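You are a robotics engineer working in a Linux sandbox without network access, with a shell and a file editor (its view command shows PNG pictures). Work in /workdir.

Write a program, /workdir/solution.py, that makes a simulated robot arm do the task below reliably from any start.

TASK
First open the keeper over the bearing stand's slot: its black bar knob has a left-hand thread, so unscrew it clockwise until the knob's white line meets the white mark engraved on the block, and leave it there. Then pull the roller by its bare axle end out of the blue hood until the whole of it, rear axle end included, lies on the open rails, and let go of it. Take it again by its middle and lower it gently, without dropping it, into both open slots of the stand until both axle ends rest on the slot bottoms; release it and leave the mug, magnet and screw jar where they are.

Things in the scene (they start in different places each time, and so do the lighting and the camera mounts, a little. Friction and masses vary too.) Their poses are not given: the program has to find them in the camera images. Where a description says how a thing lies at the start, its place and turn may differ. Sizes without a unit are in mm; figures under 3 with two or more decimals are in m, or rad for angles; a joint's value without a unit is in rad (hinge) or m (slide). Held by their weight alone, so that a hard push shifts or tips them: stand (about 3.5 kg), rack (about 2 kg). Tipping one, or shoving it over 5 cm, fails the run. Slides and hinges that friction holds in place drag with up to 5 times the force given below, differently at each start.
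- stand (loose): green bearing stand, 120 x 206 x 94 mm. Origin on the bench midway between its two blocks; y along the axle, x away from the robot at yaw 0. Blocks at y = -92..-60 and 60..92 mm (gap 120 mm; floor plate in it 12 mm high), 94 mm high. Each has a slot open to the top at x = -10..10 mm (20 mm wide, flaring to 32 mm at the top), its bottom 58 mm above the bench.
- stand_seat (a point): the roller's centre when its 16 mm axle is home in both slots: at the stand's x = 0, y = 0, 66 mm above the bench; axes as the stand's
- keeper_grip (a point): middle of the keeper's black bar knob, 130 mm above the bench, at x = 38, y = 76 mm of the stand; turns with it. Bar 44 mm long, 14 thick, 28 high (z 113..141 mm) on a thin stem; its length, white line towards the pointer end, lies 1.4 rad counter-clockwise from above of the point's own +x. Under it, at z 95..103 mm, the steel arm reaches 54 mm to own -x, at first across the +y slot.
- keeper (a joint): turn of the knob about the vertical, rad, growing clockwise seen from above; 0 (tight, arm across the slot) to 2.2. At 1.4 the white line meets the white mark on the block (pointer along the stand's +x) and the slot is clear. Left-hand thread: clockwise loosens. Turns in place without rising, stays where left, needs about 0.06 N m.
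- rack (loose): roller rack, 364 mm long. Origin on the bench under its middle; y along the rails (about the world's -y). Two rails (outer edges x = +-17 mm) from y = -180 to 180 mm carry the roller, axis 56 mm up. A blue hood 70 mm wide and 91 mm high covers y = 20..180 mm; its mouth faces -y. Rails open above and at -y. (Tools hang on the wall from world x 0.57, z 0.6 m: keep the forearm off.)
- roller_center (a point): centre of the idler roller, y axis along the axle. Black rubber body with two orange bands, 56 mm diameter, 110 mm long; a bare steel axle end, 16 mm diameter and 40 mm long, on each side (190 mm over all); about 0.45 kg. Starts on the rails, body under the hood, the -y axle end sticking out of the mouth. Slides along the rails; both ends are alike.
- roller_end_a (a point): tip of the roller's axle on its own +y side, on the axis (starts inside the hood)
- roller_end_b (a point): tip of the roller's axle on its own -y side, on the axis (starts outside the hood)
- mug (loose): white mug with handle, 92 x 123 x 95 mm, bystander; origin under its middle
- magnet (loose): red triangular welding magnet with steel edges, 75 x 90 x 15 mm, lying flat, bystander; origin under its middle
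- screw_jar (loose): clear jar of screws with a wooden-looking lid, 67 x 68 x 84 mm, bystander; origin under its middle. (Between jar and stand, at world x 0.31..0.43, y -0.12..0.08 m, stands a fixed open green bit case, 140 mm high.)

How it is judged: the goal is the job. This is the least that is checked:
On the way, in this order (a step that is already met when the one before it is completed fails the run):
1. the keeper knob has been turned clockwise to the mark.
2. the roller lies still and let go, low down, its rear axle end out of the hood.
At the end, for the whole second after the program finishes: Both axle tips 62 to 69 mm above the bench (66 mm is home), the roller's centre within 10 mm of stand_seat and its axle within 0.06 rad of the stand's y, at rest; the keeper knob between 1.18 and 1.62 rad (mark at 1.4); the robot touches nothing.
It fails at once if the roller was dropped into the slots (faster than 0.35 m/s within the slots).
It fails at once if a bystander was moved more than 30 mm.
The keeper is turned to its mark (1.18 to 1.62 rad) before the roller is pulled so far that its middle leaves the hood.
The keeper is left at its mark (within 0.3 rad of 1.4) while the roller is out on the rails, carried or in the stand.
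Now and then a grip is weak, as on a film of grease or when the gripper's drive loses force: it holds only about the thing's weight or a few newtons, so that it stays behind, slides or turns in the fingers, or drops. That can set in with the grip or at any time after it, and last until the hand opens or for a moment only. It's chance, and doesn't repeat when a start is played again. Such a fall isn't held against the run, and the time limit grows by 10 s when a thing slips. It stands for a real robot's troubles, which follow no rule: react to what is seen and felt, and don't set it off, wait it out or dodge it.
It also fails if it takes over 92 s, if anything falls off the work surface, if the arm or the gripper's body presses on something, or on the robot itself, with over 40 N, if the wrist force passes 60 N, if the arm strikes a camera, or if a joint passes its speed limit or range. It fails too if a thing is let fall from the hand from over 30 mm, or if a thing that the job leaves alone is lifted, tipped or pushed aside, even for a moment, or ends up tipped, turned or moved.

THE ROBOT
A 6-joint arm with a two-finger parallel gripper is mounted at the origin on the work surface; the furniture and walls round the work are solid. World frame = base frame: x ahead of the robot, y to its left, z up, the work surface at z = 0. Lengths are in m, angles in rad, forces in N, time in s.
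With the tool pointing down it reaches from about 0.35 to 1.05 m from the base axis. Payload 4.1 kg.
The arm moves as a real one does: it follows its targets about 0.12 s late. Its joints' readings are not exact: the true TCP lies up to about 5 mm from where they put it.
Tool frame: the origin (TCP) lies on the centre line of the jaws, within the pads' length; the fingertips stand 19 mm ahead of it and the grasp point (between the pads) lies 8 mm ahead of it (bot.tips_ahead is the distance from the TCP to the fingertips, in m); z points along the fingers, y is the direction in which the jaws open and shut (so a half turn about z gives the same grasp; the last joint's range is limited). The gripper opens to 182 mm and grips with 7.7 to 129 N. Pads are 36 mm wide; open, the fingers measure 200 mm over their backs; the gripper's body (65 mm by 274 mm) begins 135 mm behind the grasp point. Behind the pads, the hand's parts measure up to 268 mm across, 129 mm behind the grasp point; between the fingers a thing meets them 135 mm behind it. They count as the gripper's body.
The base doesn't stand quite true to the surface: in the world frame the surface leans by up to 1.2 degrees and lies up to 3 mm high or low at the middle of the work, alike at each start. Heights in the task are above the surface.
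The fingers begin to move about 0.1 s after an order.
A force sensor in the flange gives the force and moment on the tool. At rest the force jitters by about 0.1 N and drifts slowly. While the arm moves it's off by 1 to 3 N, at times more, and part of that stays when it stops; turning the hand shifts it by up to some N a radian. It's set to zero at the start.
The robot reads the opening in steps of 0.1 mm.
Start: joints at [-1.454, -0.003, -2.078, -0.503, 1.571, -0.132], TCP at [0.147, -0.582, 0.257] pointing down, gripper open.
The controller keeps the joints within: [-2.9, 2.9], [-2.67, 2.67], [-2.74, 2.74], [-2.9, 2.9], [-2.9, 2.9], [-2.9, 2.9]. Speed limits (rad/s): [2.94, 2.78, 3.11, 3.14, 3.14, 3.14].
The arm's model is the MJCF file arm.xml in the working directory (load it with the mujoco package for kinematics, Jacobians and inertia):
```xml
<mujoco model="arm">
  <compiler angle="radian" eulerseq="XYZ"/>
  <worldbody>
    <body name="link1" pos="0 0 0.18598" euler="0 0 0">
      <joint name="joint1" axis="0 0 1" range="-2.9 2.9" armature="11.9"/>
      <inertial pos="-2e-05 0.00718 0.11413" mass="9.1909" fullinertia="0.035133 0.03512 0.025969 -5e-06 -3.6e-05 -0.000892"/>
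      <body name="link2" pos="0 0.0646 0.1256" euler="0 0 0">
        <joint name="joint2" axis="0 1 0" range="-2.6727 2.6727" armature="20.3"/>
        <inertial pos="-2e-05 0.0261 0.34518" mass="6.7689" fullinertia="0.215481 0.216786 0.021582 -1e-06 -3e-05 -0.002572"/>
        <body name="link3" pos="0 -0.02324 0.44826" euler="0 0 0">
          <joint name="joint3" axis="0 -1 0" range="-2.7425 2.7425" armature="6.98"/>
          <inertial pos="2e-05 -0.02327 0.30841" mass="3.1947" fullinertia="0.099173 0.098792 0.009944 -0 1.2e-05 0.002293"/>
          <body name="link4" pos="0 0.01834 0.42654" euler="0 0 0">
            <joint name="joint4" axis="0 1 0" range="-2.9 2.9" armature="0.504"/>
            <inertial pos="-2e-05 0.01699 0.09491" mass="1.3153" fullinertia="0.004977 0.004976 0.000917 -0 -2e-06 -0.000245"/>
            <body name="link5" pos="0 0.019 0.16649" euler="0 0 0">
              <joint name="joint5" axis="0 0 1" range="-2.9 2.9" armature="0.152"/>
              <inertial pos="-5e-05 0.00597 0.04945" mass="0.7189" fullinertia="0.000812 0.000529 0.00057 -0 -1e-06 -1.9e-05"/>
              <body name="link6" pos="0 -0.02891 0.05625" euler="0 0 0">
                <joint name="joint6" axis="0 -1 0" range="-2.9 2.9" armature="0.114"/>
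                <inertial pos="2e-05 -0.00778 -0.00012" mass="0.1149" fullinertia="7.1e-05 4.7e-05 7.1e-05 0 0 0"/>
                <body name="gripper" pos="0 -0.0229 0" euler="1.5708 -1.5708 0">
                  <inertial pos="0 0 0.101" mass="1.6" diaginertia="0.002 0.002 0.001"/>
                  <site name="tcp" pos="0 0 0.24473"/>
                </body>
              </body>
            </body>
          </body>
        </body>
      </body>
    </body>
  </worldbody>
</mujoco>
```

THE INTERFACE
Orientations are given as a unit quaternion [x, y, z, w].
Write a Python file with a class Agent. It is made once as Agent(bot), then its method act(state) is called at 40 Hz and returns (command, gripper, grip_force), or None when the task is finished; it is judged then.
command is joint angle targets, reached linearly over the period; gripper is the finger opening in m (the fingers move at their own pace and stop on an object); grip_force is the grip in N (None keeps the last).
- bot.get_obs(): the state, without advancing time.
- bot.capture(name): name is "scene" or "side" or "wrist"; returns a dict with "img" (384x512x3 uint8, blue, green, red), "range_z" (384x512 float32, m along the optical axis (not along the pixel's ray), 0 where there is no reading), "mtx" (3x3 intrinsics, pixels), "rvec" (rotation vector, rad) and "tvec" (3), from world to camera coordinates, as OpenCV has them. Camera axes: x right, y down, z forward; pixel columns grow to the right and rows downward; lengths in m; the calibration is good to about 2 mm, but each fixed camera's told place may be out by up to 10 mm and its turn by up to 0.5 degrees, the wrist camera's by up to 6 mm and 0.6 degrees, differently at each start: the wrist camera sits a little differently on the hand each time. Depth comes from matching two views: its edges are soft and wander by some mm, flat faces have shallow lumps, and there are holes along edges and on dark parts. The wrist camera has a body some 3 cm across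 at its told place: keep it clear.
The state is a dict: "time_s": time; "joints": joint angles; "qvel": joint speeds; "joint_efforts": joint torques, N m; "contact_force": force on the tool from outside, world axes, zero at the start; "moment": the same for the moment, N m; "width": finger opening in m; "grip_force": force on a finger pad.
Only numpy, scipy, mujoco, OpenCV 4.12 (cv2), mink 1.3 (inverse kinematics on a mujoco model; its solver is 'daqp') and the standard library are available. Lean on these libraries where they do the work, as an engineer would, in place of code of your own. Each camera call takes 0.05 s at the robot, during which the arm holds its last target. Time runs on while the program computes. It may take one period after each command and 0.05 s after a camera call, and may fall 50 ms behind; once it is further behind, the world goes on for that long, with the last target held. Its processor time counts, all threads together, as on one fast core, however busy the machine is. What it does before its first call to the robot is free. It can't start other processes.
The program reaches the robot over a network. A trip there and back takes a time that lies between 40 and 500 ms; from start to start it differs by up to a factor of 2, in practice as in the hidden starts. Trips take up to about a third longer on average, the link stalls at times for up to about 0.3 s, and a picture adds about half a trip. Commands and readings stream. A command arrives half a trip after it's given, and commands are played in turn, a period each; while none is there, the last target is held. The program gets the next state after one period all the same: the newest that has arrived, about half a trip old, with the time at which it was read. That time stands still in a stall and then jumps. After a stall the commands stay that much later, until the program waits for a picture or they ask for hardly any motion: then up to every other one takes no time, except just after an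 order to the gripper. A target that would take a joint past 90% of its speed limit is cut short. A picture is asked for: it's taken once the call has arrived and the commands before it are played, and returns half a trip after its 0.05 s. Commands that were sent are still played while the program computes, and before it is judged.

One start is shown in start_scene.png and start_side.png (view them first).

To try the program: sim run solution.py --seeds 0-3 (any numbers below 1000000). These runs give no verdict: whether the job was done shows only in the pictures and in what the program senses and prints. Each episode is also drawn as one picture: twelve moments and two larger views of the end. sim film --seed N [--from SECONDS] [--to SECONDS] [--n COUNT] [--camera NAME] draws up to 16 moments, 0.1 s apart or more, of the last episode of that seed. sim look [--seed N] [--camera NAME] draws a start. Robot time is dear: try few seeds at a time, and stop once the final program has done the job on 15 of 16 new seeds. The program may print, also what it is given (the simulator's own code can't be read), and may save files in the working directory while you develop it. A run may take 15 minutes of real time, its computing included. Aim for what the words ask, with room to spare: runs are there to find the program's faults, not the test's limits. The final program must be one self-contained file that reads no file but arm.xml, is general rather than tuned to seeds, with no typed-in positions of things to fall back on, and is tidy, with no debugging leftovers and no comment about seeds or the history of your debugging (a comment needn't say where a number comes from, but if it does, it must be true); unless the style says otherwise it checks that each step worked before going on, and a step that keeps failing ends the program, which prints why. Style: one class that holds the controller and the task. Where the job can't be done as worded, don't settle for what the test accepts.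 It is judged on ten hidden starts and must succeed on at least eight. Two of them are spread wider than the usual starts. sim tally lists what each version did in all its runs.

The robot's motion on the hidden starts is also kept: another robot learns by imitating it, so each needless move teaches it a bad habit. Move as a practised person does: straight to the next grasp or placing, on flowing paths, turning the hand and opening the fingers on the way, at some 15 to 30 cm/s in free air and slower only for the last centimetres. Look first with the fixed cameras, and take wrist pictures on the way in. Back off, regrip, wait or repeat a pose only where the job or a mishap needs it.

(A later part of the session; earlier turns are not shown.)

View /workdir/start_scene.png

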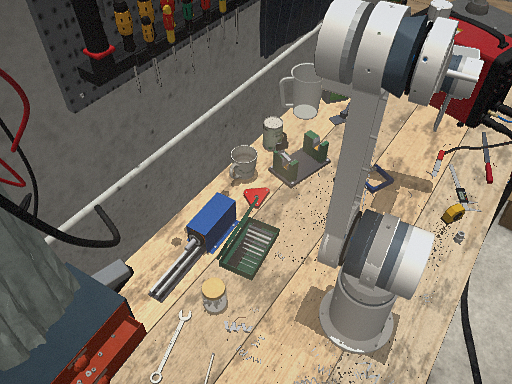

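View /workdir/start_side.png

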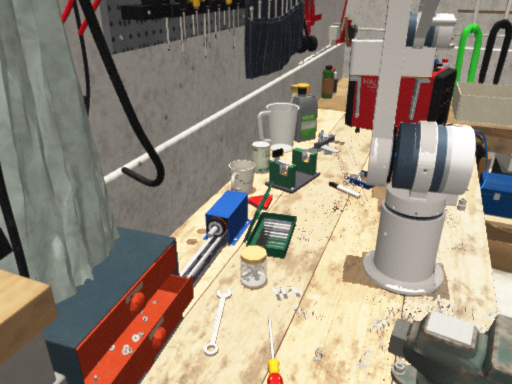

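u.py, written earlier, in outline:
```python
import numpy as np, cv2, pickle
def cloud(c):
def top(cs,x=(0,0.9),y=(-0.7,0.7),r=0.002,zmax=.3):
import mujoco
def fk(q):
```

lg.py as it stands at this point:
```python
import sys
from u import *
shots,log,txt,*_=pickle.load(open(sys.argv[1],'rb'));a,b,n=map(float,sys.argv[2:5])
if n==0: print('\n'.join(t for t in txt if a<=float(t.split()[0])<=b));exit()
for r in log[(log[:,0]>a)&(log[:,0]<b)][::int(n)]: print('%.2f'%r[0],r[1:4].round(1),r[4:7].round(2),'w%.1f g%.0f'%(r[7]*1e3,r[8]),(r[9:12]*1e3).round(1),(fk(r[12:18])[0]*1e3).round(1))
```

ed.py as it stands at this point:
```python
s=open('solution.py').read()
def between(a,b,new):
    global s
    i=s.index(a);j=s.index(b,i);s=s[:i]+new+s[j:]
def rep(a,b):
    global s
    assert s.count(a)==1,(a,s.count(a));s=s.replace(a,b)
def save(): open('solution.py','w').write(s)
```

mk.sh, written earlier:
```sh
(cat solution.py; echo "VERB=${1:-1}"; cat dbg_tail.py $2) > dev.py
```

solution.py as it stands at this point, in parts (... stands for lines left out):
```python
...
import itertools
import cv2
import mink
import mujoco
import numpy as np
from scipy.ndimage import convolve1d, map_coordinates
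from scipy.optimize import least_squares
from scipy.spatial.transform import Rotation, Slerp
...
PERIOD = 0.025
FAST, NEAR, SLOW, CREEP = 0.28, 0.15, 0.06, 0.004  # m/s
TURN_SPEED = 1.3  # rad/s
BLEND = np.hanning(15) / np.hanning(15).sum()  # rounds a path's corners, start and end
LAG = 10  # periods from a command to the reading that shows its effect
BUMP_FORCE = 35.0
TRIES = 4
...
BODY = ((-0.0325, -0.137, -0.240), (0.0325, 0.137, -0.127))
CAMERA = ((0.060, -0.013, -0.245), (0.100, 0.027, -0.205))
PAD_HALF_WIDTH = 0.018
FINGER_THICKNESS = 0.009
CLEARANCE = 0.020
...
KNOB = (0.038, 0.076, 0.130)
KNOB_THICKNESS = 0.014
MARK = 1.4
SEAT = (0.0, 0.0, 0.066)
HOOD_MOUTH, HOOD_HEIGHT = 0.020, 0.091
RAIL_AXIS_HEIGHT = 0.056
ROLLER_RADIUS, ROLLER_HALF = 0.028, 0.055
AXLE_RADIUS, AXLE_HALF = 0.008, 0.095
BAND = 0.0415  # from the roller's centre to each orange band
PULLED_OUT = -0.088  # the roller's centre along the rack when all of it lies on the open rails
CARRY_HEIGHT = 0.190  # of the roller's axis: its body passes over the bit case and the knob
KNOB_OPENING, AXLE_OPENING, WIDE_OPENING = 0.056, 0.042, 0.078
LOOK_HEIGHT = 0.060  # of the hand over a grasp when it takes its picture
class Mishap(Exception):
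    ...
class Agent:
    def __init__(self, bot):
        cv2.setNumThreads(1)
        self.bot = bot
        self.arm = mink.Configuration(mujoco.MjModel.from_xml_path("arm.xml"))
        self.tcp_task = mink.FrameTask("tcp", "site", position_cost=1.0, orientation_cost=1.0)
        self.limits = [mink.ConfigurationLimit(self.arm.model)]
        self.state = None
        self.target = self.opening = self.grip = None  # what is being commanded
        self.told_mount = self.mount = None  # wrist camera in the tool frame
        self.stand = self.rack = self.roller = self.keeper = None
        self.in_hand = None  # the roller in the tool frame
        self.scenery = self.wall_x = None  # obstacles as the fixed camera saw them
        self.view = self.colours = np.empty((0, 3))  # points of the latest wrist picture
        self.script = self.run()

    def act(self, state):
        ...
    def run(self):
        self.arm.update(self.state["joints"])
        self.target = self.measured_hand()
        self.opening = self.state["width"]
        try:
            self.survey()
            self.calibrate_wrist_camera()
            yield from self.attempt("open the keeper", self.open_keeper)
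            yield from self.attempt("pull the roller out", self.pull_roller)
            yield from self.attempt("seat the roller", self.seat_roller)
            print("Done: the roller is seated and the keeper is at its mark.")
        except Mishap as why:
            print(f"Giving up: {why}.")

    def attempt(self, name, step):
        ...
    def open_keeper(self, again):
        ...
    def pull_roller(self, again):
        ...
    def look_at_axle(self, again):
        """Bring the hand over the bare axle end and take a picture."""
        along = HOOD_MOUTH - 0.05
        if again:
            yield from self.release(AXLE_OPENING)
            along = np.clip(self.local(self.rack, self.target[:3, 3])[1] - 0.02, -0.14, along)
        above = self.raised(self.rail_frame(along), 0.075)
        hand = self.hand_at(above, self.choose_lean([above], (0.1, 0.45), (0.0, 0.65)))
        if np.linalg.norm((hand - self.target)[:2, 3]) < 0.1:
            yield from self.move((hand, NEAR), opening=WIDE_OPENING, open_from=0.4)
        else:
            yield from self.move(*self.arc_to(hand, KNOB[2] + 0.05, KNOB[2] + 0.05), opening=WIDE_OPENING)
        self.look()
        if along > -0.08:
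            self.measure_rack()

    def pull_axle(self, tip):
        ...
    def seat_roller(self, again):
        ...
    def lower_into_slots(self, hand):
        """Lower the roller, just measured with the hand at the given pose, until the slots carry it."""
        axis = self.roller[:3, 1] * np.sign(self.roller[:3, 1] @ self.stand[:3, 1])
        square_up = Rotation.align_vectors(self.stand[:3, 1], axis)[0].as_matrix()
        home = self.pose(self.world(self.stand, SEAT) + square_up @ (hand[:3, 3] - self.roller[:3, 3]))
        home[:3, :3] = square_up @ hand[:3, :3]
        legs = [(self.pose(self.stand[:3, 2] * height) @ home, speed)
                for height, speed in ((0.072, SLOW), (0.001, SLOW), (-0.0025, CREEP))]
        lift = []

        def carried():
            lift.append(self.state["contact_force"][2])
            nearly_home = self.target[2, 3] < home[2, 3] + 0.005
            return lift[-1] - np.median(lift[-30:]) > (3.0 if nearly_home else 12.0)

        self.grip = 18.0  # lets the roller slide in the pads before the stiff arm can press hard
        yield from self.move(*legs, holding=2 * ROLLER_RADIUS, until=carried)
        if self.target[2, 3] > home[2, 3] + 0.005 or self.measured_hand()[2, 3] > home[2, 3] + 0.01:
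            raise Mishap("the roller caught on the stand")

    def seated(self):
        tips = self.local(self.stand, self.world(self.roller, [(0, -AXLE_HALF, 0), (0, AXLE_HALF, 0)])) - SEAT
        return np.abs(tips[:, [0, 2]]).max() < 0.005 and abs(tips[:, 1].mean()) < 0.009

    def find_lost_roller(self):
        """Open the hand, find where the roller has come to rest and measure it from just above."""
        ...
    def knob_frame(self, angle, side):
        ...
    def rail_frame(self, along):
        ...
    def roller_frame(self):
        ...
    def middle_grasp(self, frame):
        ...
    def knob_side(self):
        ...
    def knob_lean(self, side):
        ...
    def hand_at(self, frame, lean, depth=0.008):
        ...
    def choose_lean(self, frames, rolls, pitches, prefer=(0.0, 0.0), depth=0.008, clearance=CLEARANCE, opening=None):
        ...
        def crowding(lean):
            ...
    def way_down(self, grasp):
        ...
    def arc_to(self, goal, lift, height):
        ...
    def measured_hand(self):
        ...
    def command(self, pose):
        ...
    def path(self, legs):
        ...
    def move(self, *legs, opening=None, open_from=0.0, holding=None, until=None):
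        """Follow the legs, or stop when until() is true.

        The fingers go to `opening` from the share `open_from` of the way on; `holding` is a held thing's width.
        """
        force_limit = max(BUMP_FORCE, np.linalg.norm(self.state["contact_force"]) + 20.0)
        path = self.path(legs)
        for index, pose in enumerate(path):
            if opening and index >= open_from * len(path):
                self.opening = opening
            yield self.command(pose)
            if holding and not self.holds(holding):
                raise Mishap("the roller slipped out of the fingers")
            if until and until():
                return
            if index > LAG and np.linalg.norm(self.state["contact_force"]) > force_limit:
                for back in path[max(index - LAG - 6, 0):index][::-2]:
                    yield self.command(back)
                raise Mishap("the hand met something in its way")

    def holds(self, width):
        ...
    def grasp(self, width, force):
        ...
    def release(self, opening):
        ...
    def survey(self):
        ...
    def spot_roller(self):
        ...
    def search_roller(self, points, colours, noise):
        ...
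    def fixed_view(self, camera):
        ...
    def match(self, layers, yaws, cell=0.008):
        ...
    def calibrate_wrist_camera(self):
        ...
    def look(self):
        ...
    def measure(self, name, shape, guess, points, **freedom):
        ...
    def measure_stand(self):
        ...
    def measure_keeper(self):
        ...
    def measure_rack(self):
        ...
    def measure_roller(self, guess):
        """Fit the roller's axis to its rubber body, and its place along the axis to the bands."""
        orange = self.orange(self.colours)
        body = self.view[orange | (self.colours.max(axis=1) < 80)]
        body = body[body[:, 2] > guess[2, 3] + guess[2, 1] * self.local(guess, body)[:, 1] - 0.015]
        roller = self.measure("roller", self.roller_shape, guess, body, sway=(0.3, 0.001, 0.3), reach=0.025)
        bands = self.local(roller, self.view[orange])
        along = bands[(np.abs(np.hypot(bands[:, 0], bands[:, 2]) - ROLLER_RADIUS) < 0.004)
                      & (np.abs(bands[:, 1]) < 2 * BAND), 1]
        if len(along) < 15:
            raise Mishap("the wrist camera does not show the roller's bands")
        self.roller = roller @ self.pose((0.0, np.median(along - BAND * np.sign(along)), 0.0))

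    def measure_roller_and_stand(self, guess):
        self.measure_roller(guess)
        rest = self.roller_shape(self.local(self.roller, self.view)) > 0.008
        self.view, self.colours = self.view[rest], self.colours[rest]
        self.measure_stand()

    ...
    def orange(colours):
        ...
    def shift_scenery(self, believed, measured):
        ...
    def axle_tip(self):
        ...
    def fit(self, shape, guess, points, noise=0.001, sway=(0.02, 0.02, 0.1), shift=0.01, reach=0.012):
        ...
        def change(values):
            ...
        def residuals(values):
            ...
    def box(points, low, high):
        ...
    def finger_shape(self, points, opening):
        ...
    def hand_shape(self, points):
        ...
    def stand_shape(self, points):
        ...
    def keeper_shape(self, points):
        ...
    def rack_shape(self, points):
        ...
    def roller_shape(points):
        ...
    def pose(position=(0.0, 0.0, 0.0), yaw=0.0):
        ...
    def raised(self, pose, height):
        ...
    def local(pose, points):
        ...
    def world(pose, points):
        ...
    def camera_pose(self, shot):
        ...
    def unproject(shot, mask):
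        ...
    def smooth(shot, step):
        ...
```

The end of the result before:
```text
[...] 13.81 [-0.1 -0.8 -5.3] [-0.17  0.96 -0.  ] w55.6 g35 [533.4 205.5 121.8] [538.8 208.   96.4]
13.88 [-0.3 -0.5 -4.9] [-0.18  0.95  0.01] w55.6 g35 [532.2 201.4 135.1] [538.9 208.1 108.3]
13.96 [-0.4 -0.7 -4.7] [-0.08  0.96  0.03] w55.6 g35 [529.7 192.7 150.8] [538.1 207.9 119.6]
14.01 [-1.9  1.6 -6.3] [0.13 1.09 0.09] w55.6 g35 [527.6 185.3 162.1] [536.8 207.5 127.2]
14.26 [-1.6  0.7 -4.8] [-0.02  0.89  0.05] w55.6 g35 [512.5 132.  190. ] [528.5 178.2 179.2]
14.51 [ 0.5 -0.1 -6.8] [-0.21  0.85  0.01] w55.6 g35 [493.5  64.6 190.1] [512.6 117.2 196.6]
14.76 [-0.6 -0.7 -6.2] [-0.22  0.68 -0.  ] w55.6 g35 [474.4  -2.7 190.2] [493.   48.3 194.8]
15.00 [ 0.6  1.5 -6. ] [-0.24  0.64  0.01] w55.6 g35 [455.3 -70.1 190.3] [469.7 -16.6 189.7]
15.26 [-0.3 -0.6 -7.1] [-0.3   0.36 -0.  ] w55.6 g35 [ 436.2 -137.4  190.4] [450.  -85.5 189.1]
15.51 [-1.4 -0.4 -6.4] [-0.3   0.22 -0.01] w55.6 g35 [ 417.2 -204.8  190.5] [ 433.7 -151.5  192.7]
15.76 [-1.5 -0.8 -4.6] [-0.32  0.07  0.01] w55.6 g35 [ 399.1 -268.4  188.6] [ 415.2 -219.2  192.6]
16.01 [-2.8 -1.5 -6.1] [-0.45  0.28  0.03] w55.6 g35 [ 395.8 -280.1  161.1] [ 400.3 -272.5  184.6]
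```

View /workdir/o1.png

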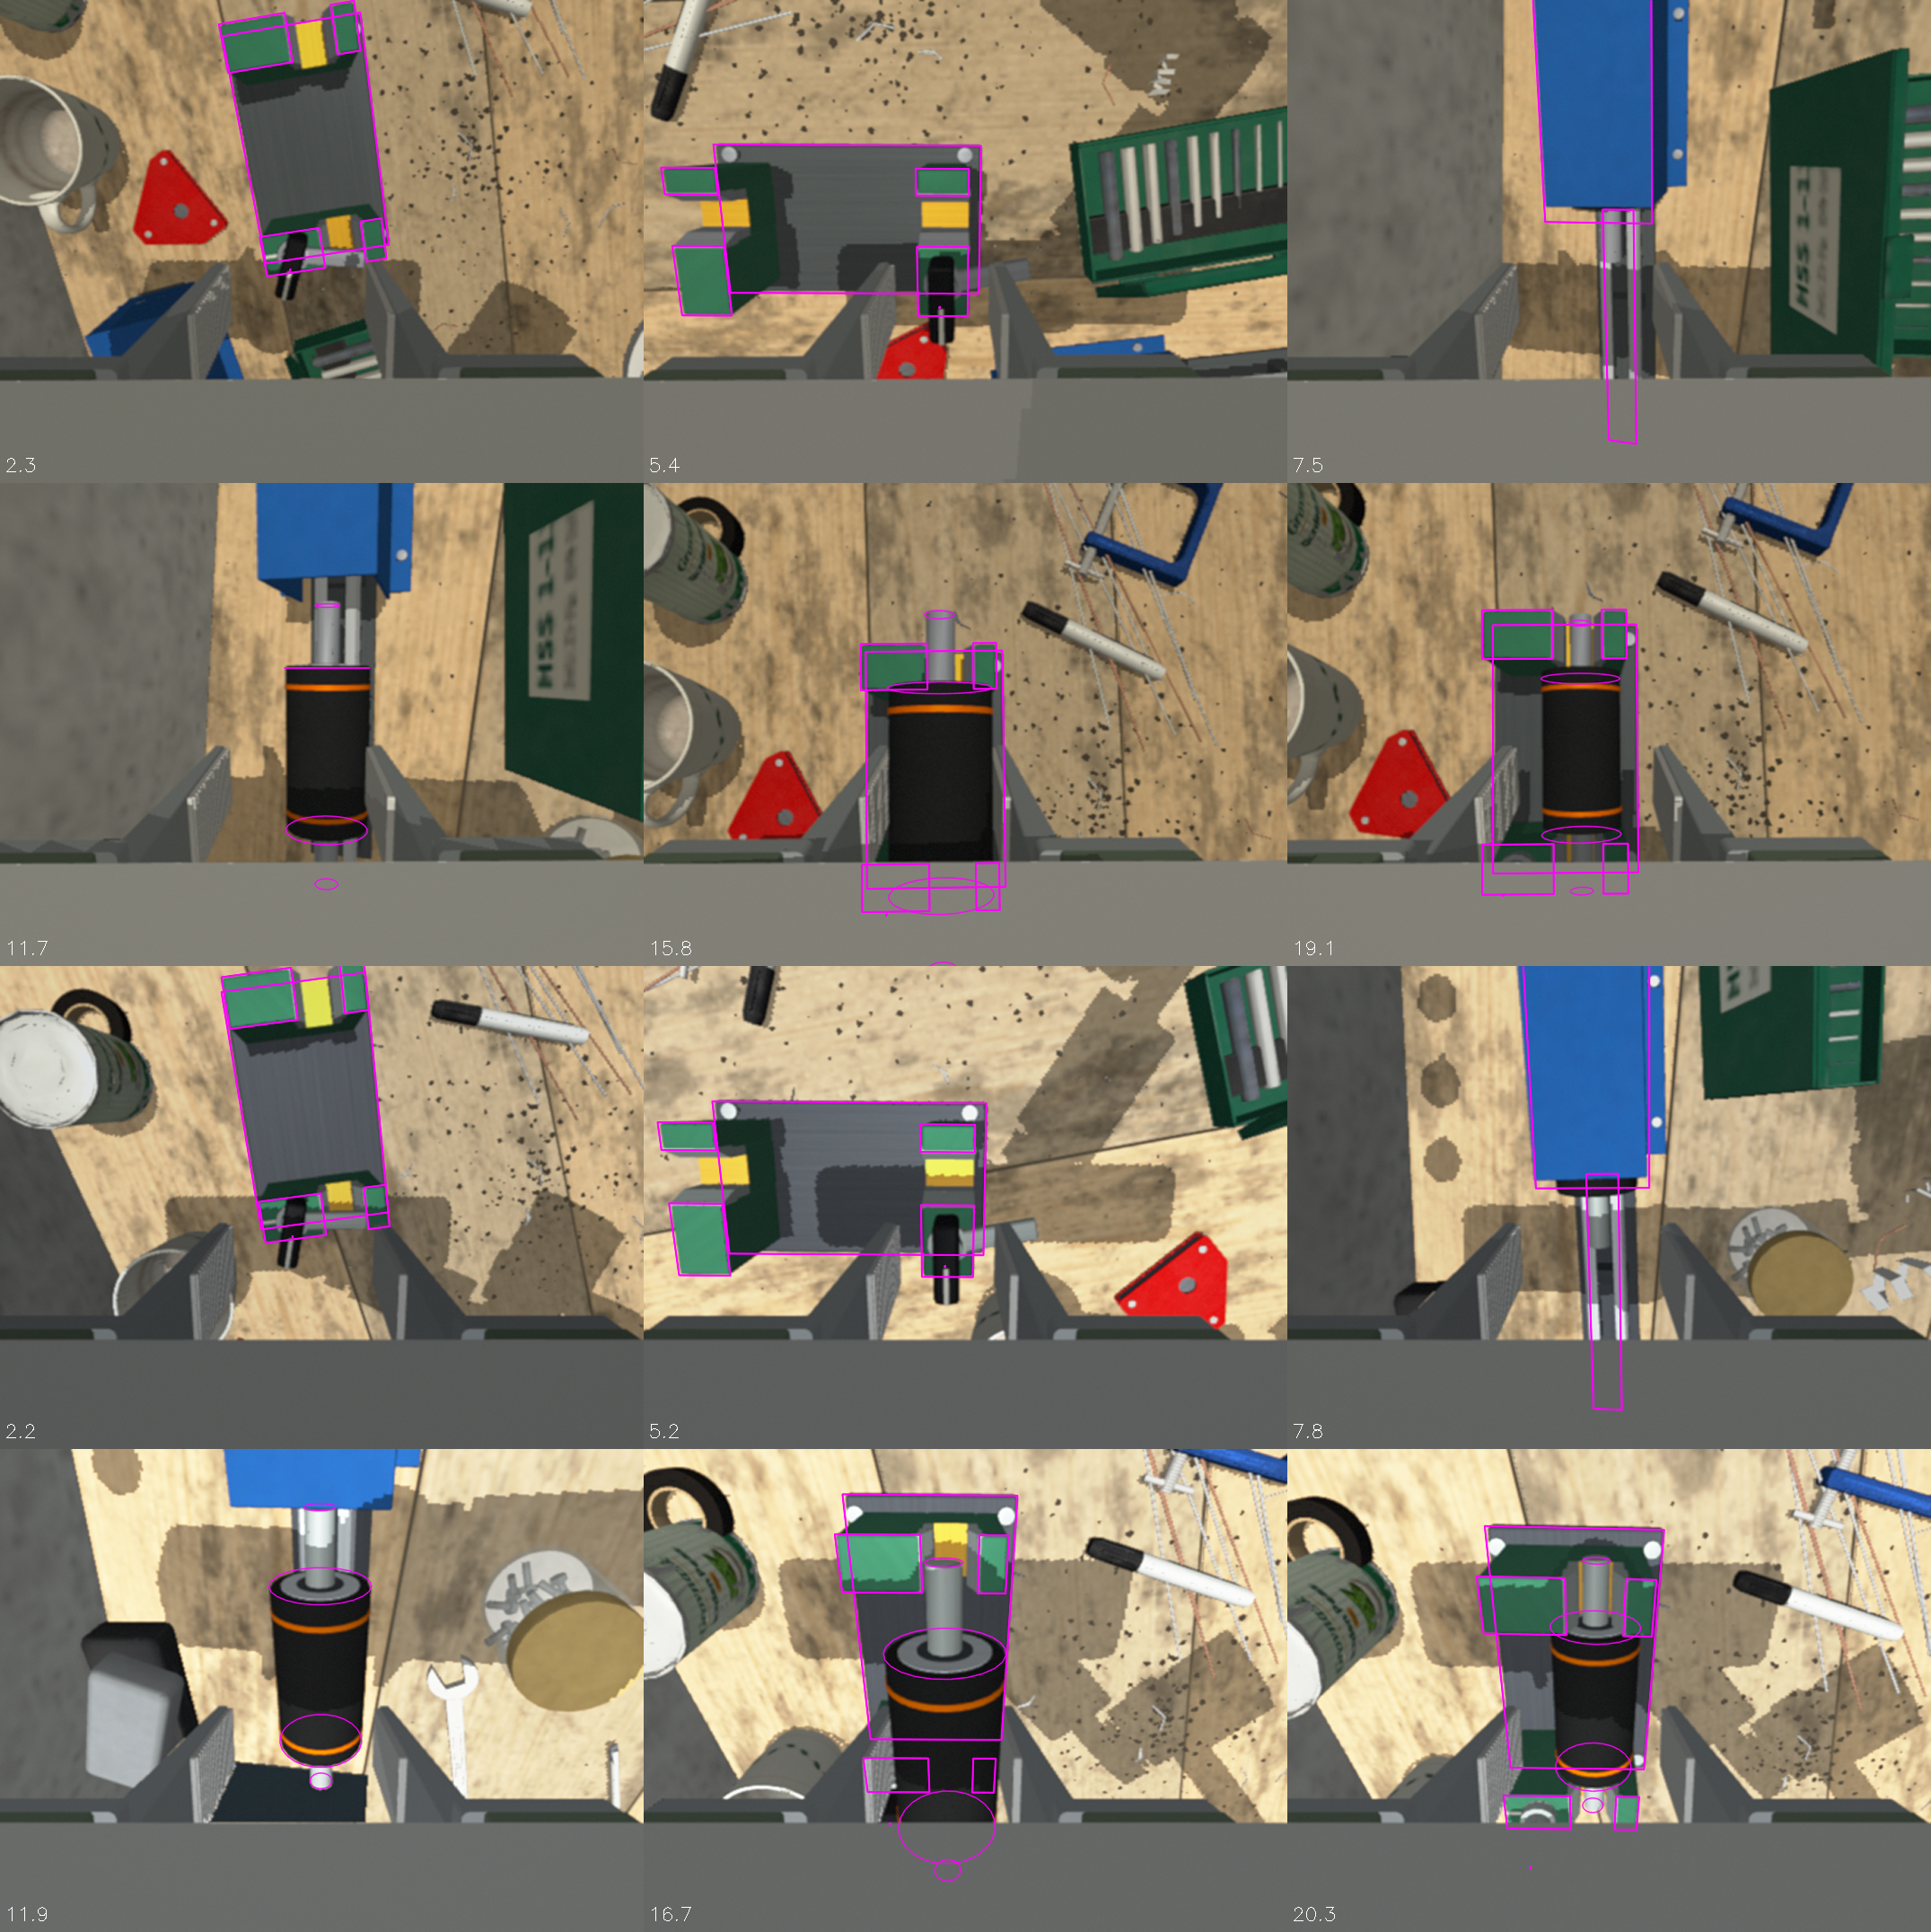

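```bash
cd /workdir; cat > td.py <<'E'
from u import *
import glob
from solution import Agent as A
a=A.__new__(A)
for f in sorted(glob.glob('data/r*pkl')):
  shots,log,txt,mount,told=pickle.load(open(f,'rb'))
  S=np.array([x[1][:3,3] for c in shots[2:] for x in c['fits'] if x[0]=='stand_shape'])*1e3
  c=shots[-2];H=a.camera_pose(c)@np.linalg.inv(told);R=c['fits'][0][1];home=S[-2,2]+66+(H-R)[2,3]*1e3
  L=log[log[:,0]>c['t']];L=L[:np.nonzero(L[:,8]>1)[0][-1]+1];z=np.array([fk(r[12:18])[0][2] for r in L])*1e3;k=np.nonzero((L[:,3]>np.median(L[:,3])+5)&(z<home+7))[0]
  print(f,'stand xyz rel. to still pic',*[(s-S[1]).round(1) for s in S[[0,-2,-1]]],'pic hand-target %.1f'%((H-c['target'])[2,3]*1e3),'contact-home',(z[k[0]]-home).round(1) if len(k) else None, 'min grip',L[5:-2,8].min().round())
E
python td.py; python lg.py data/r2669_3348.pkl 16.2 17.4 2
```

```text
data/r2636_3376.pkl stand xyz rel. to still pic [-0.2 -0.7  0.4] [-0.3 -1.1 -0. ] [ 0.2 -1.4 -0.2] pic hand-target 2.0 contact-home -1.2 min grip 18.0
data/r2669_3348.pkl stand xyz rel. to still pic [-0.1 -0.9  0.4] [ 0.3 -1.9  0.1] [ 2.2 -2.6  0.1] pic hand-target 5.4 contact-home 3.2 min grip 18.0
data/r2700_3356.pkl stand xyz rel. to still pic [-0.3 -1.   0.6] [-0.2 -1.3  0.1] [ 0.3 -1.7  0.1] pic hand-target 5.0 contact-home -1.2 min grip 18.0
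data/r2720_3343.pkl stand xyz rel. to still pic [-0.2 -0.9  0.1] [ 0.1 -0.8 -0.2] [ 0.5 -0.8 -0.2] pic hand-target 3.7 contact-home -0.3 min grip 18.0
data/r2742_3435.pkl stand xyz rel. to still pic [-0.4 -0.5  0.3] [ 0.1 -2.1 -0. ] [ 0.9 -1.5  0.2] pic hand-target 6.2 contact-home -0.3 min grip 18.0
data/r2808_3709.pkl stand xyz rel. to still pic [-0.6 -0.9  0.6] [-2.5 -0.6  0.3] [-2.8 -0.8  0.2] pic hand-target -7.6 contact-home -1.1 min grip 18.0
data/r3061_3331.pkl stand xyz rel. to still pic [ 0.2 -0.6  0.3] [ 0.7 -0.9 -0.1] [ 0.9 -1.4 -0.1] pic hand-target 2.6 contact-home -0.8 min grip 18.0
data/r3096_3413.pkl stand xyz rel. to still pic [ 0.6 -0.6  0. ] [ 1.  -1.3 -0.3] [ 1.7 -1.1 -0.2] pic hand-target -0.3 contact-home 0.4 min grip 18.0
16.27 [-0.5 -0.4 -6.2] [ 0.02  0.03 -0.  ] w55.6 g35 [ 383.7 -300.2  154.7] [ 386.1 -299.9  156.7]
16.32 [-0.4  0.2 -5.1] [-0.01  0.02  0.  ] w55.8 g18 [ 383.8 -300.2  154.3] [ 385.8 -300.1  156.6]
16.37 [ 0.3  0.2 -5. ] [ 0.01 -0.03  0.02] w55.8 g18 [ 383.8 -300.2  153.2] [ 385.7 -300.2  156.5]
16.42 [-0.5  0.4 -5.2] [-0.03 -0.01  0.  ] w55.8 g18 [ 383.9 -300.2  151.3] [ 385.4 -300.5  156.5]
16.47 [-0.7  0.4 -4.6] [ 0.01 -0.02 -0.  ] w55.8 g18 [ 384.1 -300.2  148.7] [ 385.2 -300.8  156.4]
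16.52 [-0.5 -0.2 -0.9] [0.03 0.03 0.02] w55.8 g18 [ 384.3 -300.1  145.7] [ 385.2 -301.2  156. ]
16.57 [ 0.2 -0.3 -3.4] [-0.02 -0.06 -0.01] w55.8 g18 [ 384.5 -300.1  142.8] [ 385.3 -301.3  154.6]
16.62 [-0.4  0.5 -4.2] [-0.02 -0.06  0.01] w55.8 g18 [ 384.6 -300.1  139.8] [ 385.2 -301.3  152.3]
16.66 [-0.7  0.  -4.1] [-0.01 -0.03 -0.  ] w55.8 g18 [ 384.7 -300.1  136.8] [ 385.1 -301.1  149.6]
16.72 [-1.5  0.2 -4.2] [ 0.01 -0.03 -0.  ] w55.8 g18 [ 384.7 -300.1  133.8] [ 384.7 -300.8  145.4]
16.77 [-0.6  0.3 -5. ] [ 0.02 -0.02  0.01] w55.8 g18 [ 384.7 -300.1  130.8] [ 384.4 -300.5  141.6]
16.82 [-0.9 -0.  -5.6] [ 0.02 -0.    0.  ] w55.8 g18 [ 384.7 -300.1  127.8] [ 384.3 -300.3  138.1]
16.87 [ 0.1  0.8 -4.7] [ 0.03 -0.02  0.  ] w55.8 g18 [ 384.7 -300.2  124.8] [ 384.2 -300.2  134.8]
16.92 [-0.4  0.5 -5.2] [ 0.   -0.01 -0.01] w55.8 g18 [ 384.6 -300.2  121.8] [ 384.2 -300.2  131.7]
16.97 [-0.1  0.3 -5. ] [ 0.05 -0.05  0.01] w55.8 g18 [ 384.6 -300.2  118.8] [ 384.2 -300.4  128.8]
17.02 [-0.3 -0.8 -5.1] [-0.03  0.02  0.  ] w55.8 g18 [ 384.6 -300.3  115.8] [ 384.  -300.7  126. ]
17.06 [-0.6 -0.9 -5.2] [ 0.   -0.02 -0.02] w55.8 g18 [ 384.5 -300.3  112.8] [ 384.1 -300.8  123.6]
17.12 [-0.5 -0.3 -5. ] [ 0.01 -0.02 -0.01] w55.8 g18 [ 384.5 -300.3  109.8] [ 384.1 -300.8  120.2]
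17.17 [-0.1 -1.3 -4.8] [ 0.01 -0.04 -0.01] w55.8 g18 [ 384.5 -300.3  106.8] [ 384.1 -300.8  117.2]
17.22 [-0.5 -0.7 -4.7] [ 0.02 -0.03 -0.  ] w55.8 g18 [ 384.4 -300.4  103.8] [ 384.1 -300.8  114.2]
17.27 [-0.9 -0.2 -5.5] [ 0.02 -0.03 -0.  ] w55.8 g18 [ 384.4 -300.4  100.8] [ 384.1 -300.8  111.2]
17.32 [-0.8  0.2 -5.1] [ 0.02 -0.03 -0.01] w55.8 g18 [ 384.4 -300.4   97.8] [ 384.1 -300.8  108.3]
17.37 [-0.8  0.2 -5. ] [ 0.02 -0.03 -0.01] w55.8 g18 [ 384.4 -300.4   94.8] [ 384.1 -300.8  105.2]
```

```bash
cd /workdir; python - <<'E'
from ed import *
between("        lift = []","    def seated",'''        forces = []

        def height():
            return (self.measured_hand() - home)[2, 3]

        def carried():
            forces.append(self.state["contact_force"][2])
            return forces[-1] - np.median(forces[-30:]) > (3.0 if height() < 0.003 else 12.0)

        self.grip = 15.0  # lets the roller slide in the pads before the stiff arm can press hard
        yield from self.move(*legs, holding=2 * ROLLER_RADIUS, until=carried)
        for _ in range(2 * LAG):  # commands may still be on their way
            if height() < 0.002 or carried():
                break
            yield self.command(self.target)
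        if height() > 0.02:
            raise Mishap("the roller caught on the stand")

''')
rep('''legs = [(self.pose(self.stand[:3, 2] * height) @ home, speed)
                for height, speed in''','''legs = [(self.pose(self.stand[:3, 2] * above) @ home, speed)
                for above, speed in''')
rep("KNOB[2] + 0.05, KNOB[2] + 0.05)","KNOB[2] + 0.045, CARRY_HEIGHT + 0.005)")
rep("Done: the roller is seated and the keeper is at its mark.","Done: the roller rests in both slots.")
rep("ConfigurationLimit(self.arm.model)","ConfigurationLimit(self.arm.model, min_distance_from_limits=0.03)")
rep('''            if until and until():''','''            if np.linalg.norm(self.tcp_task.compute_error(self.arm)) > 0.01 and index > LAG:
                raise Mishap("the arm cannot follow the path")
            if until and until():''')
between("        bands = self.local(roller","    def measure_roller_and_stand",'''
        def on_surface(points):
            x, y, z = self.local(roller, points).T
            return y[(np.abs(np.hypot(x, z) - ROLLER_RADIUS) < 0.004) & (np.abs(y) < 0.15)]

        rubber, bands = on_surface(body), on_surface(self.view[orange])
        if len(bands) < 15:
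            raise Mishap("the wrist camera does not show the roller's bands")
        band = np.sort(bands)[len(bands) // 3]
        centre = max((band - BAND, band + BAND), key=lambda y: np.sum(np.abs(rubber - y) < ROLLER_HALF))
        self.roller = roller @ self.pose((0.0, np.median(bands - BAND * np.sign(bands - centre)), 0.0))

''')
save()
E
cat > t1.py <<'E'
A1=Agent
class Agent(A1):
    n=0;t0=None;last=1
    def tamper(s,r):
        t=s.state['time_s']
        if r[1]==0 and s.last!=0: s.n+=1;s.t0=t
        s.last=r[1]
        if r[1]==0:
            if s.n==1 and t>s.t0+.6: return r[0],.036,r[2]
            if s.n==3 and t>s.t0+DT: s.fake=1;return r[0],.019 if t<s.t0+DT+.3 else 0,r[2]
            if s.n==5 and s.t0+.4<t<s.t0+1.0: return r[0],.059,r[2]
        return r
import random
DT=random.choice([.4,.7,1.0]);print(DT)
E
cat > t2.py <<'E'
A1=Agent
import random
Y=random.uniform(-.25,.1);print('Y',Y)
class Agent(A1):
    t0=None
    def tamper(s,r):
        t=s.state['time_s']
        if s.t0 is None and s.in_hand is not None and s.target[1,3]<Y: s.t0=t
        if s.t0 and t<s.t0+.15: return r[0],.057,r[2]
        return r
E
sh mk.sh 0 t1.py; sim run dev.py --seeds 14-16;  sh mk.sh 0 t2.py; sim run dev.py --seeds 17
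```

```text
seed 14: ran (31.15 s, 0.42 s of it while the program computed)
  peaks (forces smoothed over 0.04 s; joint_speed as a share of its limit): {'wrist_N': 19.42, 'joint_speed': 0.45}
  printed:
    1.0
    r3006_3435
    Try 1 to open the keeper: the knob stands at 0.78 rad.
    Try 1 to pull the roller out: the rear axle end is not clear of the hood.
    Try 1 to seat the roller: the roller slipped out of the fingers.
    Done: the roller rests in both slots.
    peakF free/grip [3, 10, 3, 7, 2, 29, 4, 11, 2, 7, 3, 9, 4, 6, 4, 13, 2] 2.23 keeper 0.00 | 5.12 keeper 0.18 | 5.24 keeper 0.78 | 7.67 keeper 0.76 | 10.07 tip -0.0228 | 14.47 roller d [ 1.  20.6 -0.1] | 17.82 roller d [ 1.3 -2.4 -0.1] | 21.50 roller d [-0.2  0.3  0.1] | 26.29 roller d [ 0.2 -0.3 -1.2] | 26.29 keeper 1.38 | 29.77 roller d [ 0.6 -0.7 -0.2] | 29.77 keeper 1.38
     [-0.  0.] g127 w137   [-0.  0.] g123 w129   [-0.  0.] g123 w145   [0.15 0.  ] g078 w025   [0.15 0.05] g035 w019   [0.3  0.45] g021 w034   [ 0.2 -0. ] g024 w023   [0.2 0.4] g027 w022   [0.2 0.5] g027 w020   [ 0.2 -0. ] g024 w023   [0.15 0.05] g029 w021   [0.   0.05] g073 w152   [0.15 0.05] g019 w020   [0.15 0.05] g028 w021   [0.   0.05] g073 w152 
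    final keeper 1.38 [ 0.4 -0.9 65.7] [ 0.004 -0.001 -0.007] stand [ 360.7 -364.6    0.3] [-0.007  0.016  0.192] rack [519.4 103.6  -1.8] [ 0.004 -0.02   3.106]
seed 15: stopped at 23.95 s: the force at the wrist passed 60 N (23.95 s, 1.19 s of it while the program computed)
  peaks (forces smoothed over 0.04 s; joint_speed as a share of its limit): {'wrist_N': 61.66, 'joint_speed': 0.57}
  printed:
    0.7
    r2623_3415
    Try 1 to open the keeper: the knob stands at 0.76 rad.
    Try 1 to pull the roller out: the rear axle end is not clear of the hood.
    Try 1 to seat the roller: the roller slipped out of the fingers.
    HIGH 23.8667 [-31.4357  11.9878  23.6612]
seed 16: ran (31.84 s, 0.53 s of it while the program computed)
  peaks (forces smoothed over 0.04 s; joint_speed as a share of its limit): {'wrist_N': 13.56, 'joint_speed': 0.48}
  printed:
    0.7
    r2675_3331
    Try 1 to open the keeper: the knob stands at 0.74 rad.
    Try 1 to pull the roller out: the roller slipped out of the fingers.
    Try 1 to seat the roller: the roller slipped out of the fingers.
    Done: the roller rests in both slots.
    peakF free/grip [4, 5, 3, 11, 5, 16, 6, 7, 5, 13, 4, 8, 5, 14, 4] 2.47 keeper 0.00 | 5.51 keeper 0.06 | 5.64 keeper 0.74 | 8.16 keeper 0.76 | 10.52 tip -0.0306 | 14.08 tip -0.0704 | 18.27 roller d [-0.   5.9 -0.2] | 22.15 roller d [-0.1  0.7  0.2] | 26.98 roller d [-0.1  0.1 -1.3] | 26.98 keeper 1.36 | 30.52 roller d [ 0.8 -0.8 -0.3] | 30.52 keeper 1.36
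     [-0.  0.] g131 w102   [-0.  0.] g122 w095   [-0.  0.] g123 w115   [0.1 0. ] g046 w042   [0. 0.] g022 w022   [0.15 0.65] g021 w042   [0.35 0.4 ] g024 w072   [0.1 0.1] g021 w039   [0.15 0.65] g021 w042   [0.2 0.2] g027 w051   [0.1 0.2] g021 w040   [0.  0.2] g085 w118   [0.1 0.2] g021 w039   [0.1 0.2] g021 w039   [0.  0.2] g085 w118 
    final keeper 1.36 [ 0.6 -0.7 65.7] [-0.     0.    -0.011] stand [ 391.9 -334.5   -1.3] [-0.007  0.015  0.115] rack [492.9 130.7  -2.8] [ 0.004 -0.021 -3.117]
seed 14 drawn, picture: /workdir/pics/film_35_14.png
seed 15 drawn, picture: /workdir/pics/film_35_15.png
seed 16 drawn, picture: /workdir/pics/film_35_16.png
3 run
seed 17: stopped at 18.01 s: the force at the wrist passed 60 N (18.01 s, 0.7 s of it while the program computed)
  peaks (forces smoothed over 0.04 s; joint_speed as a share of its limit): {'wrist_N': 80.79, 'joint_speed': 0.42}
  printed:
    Y -0.006040811933320955
    r2992_3343
    Try 1 to seat the roller: the roller slipped out of the fingers.
seed 17 drawn, picture: /workdir/pics/film_36_17.png
1 run
```

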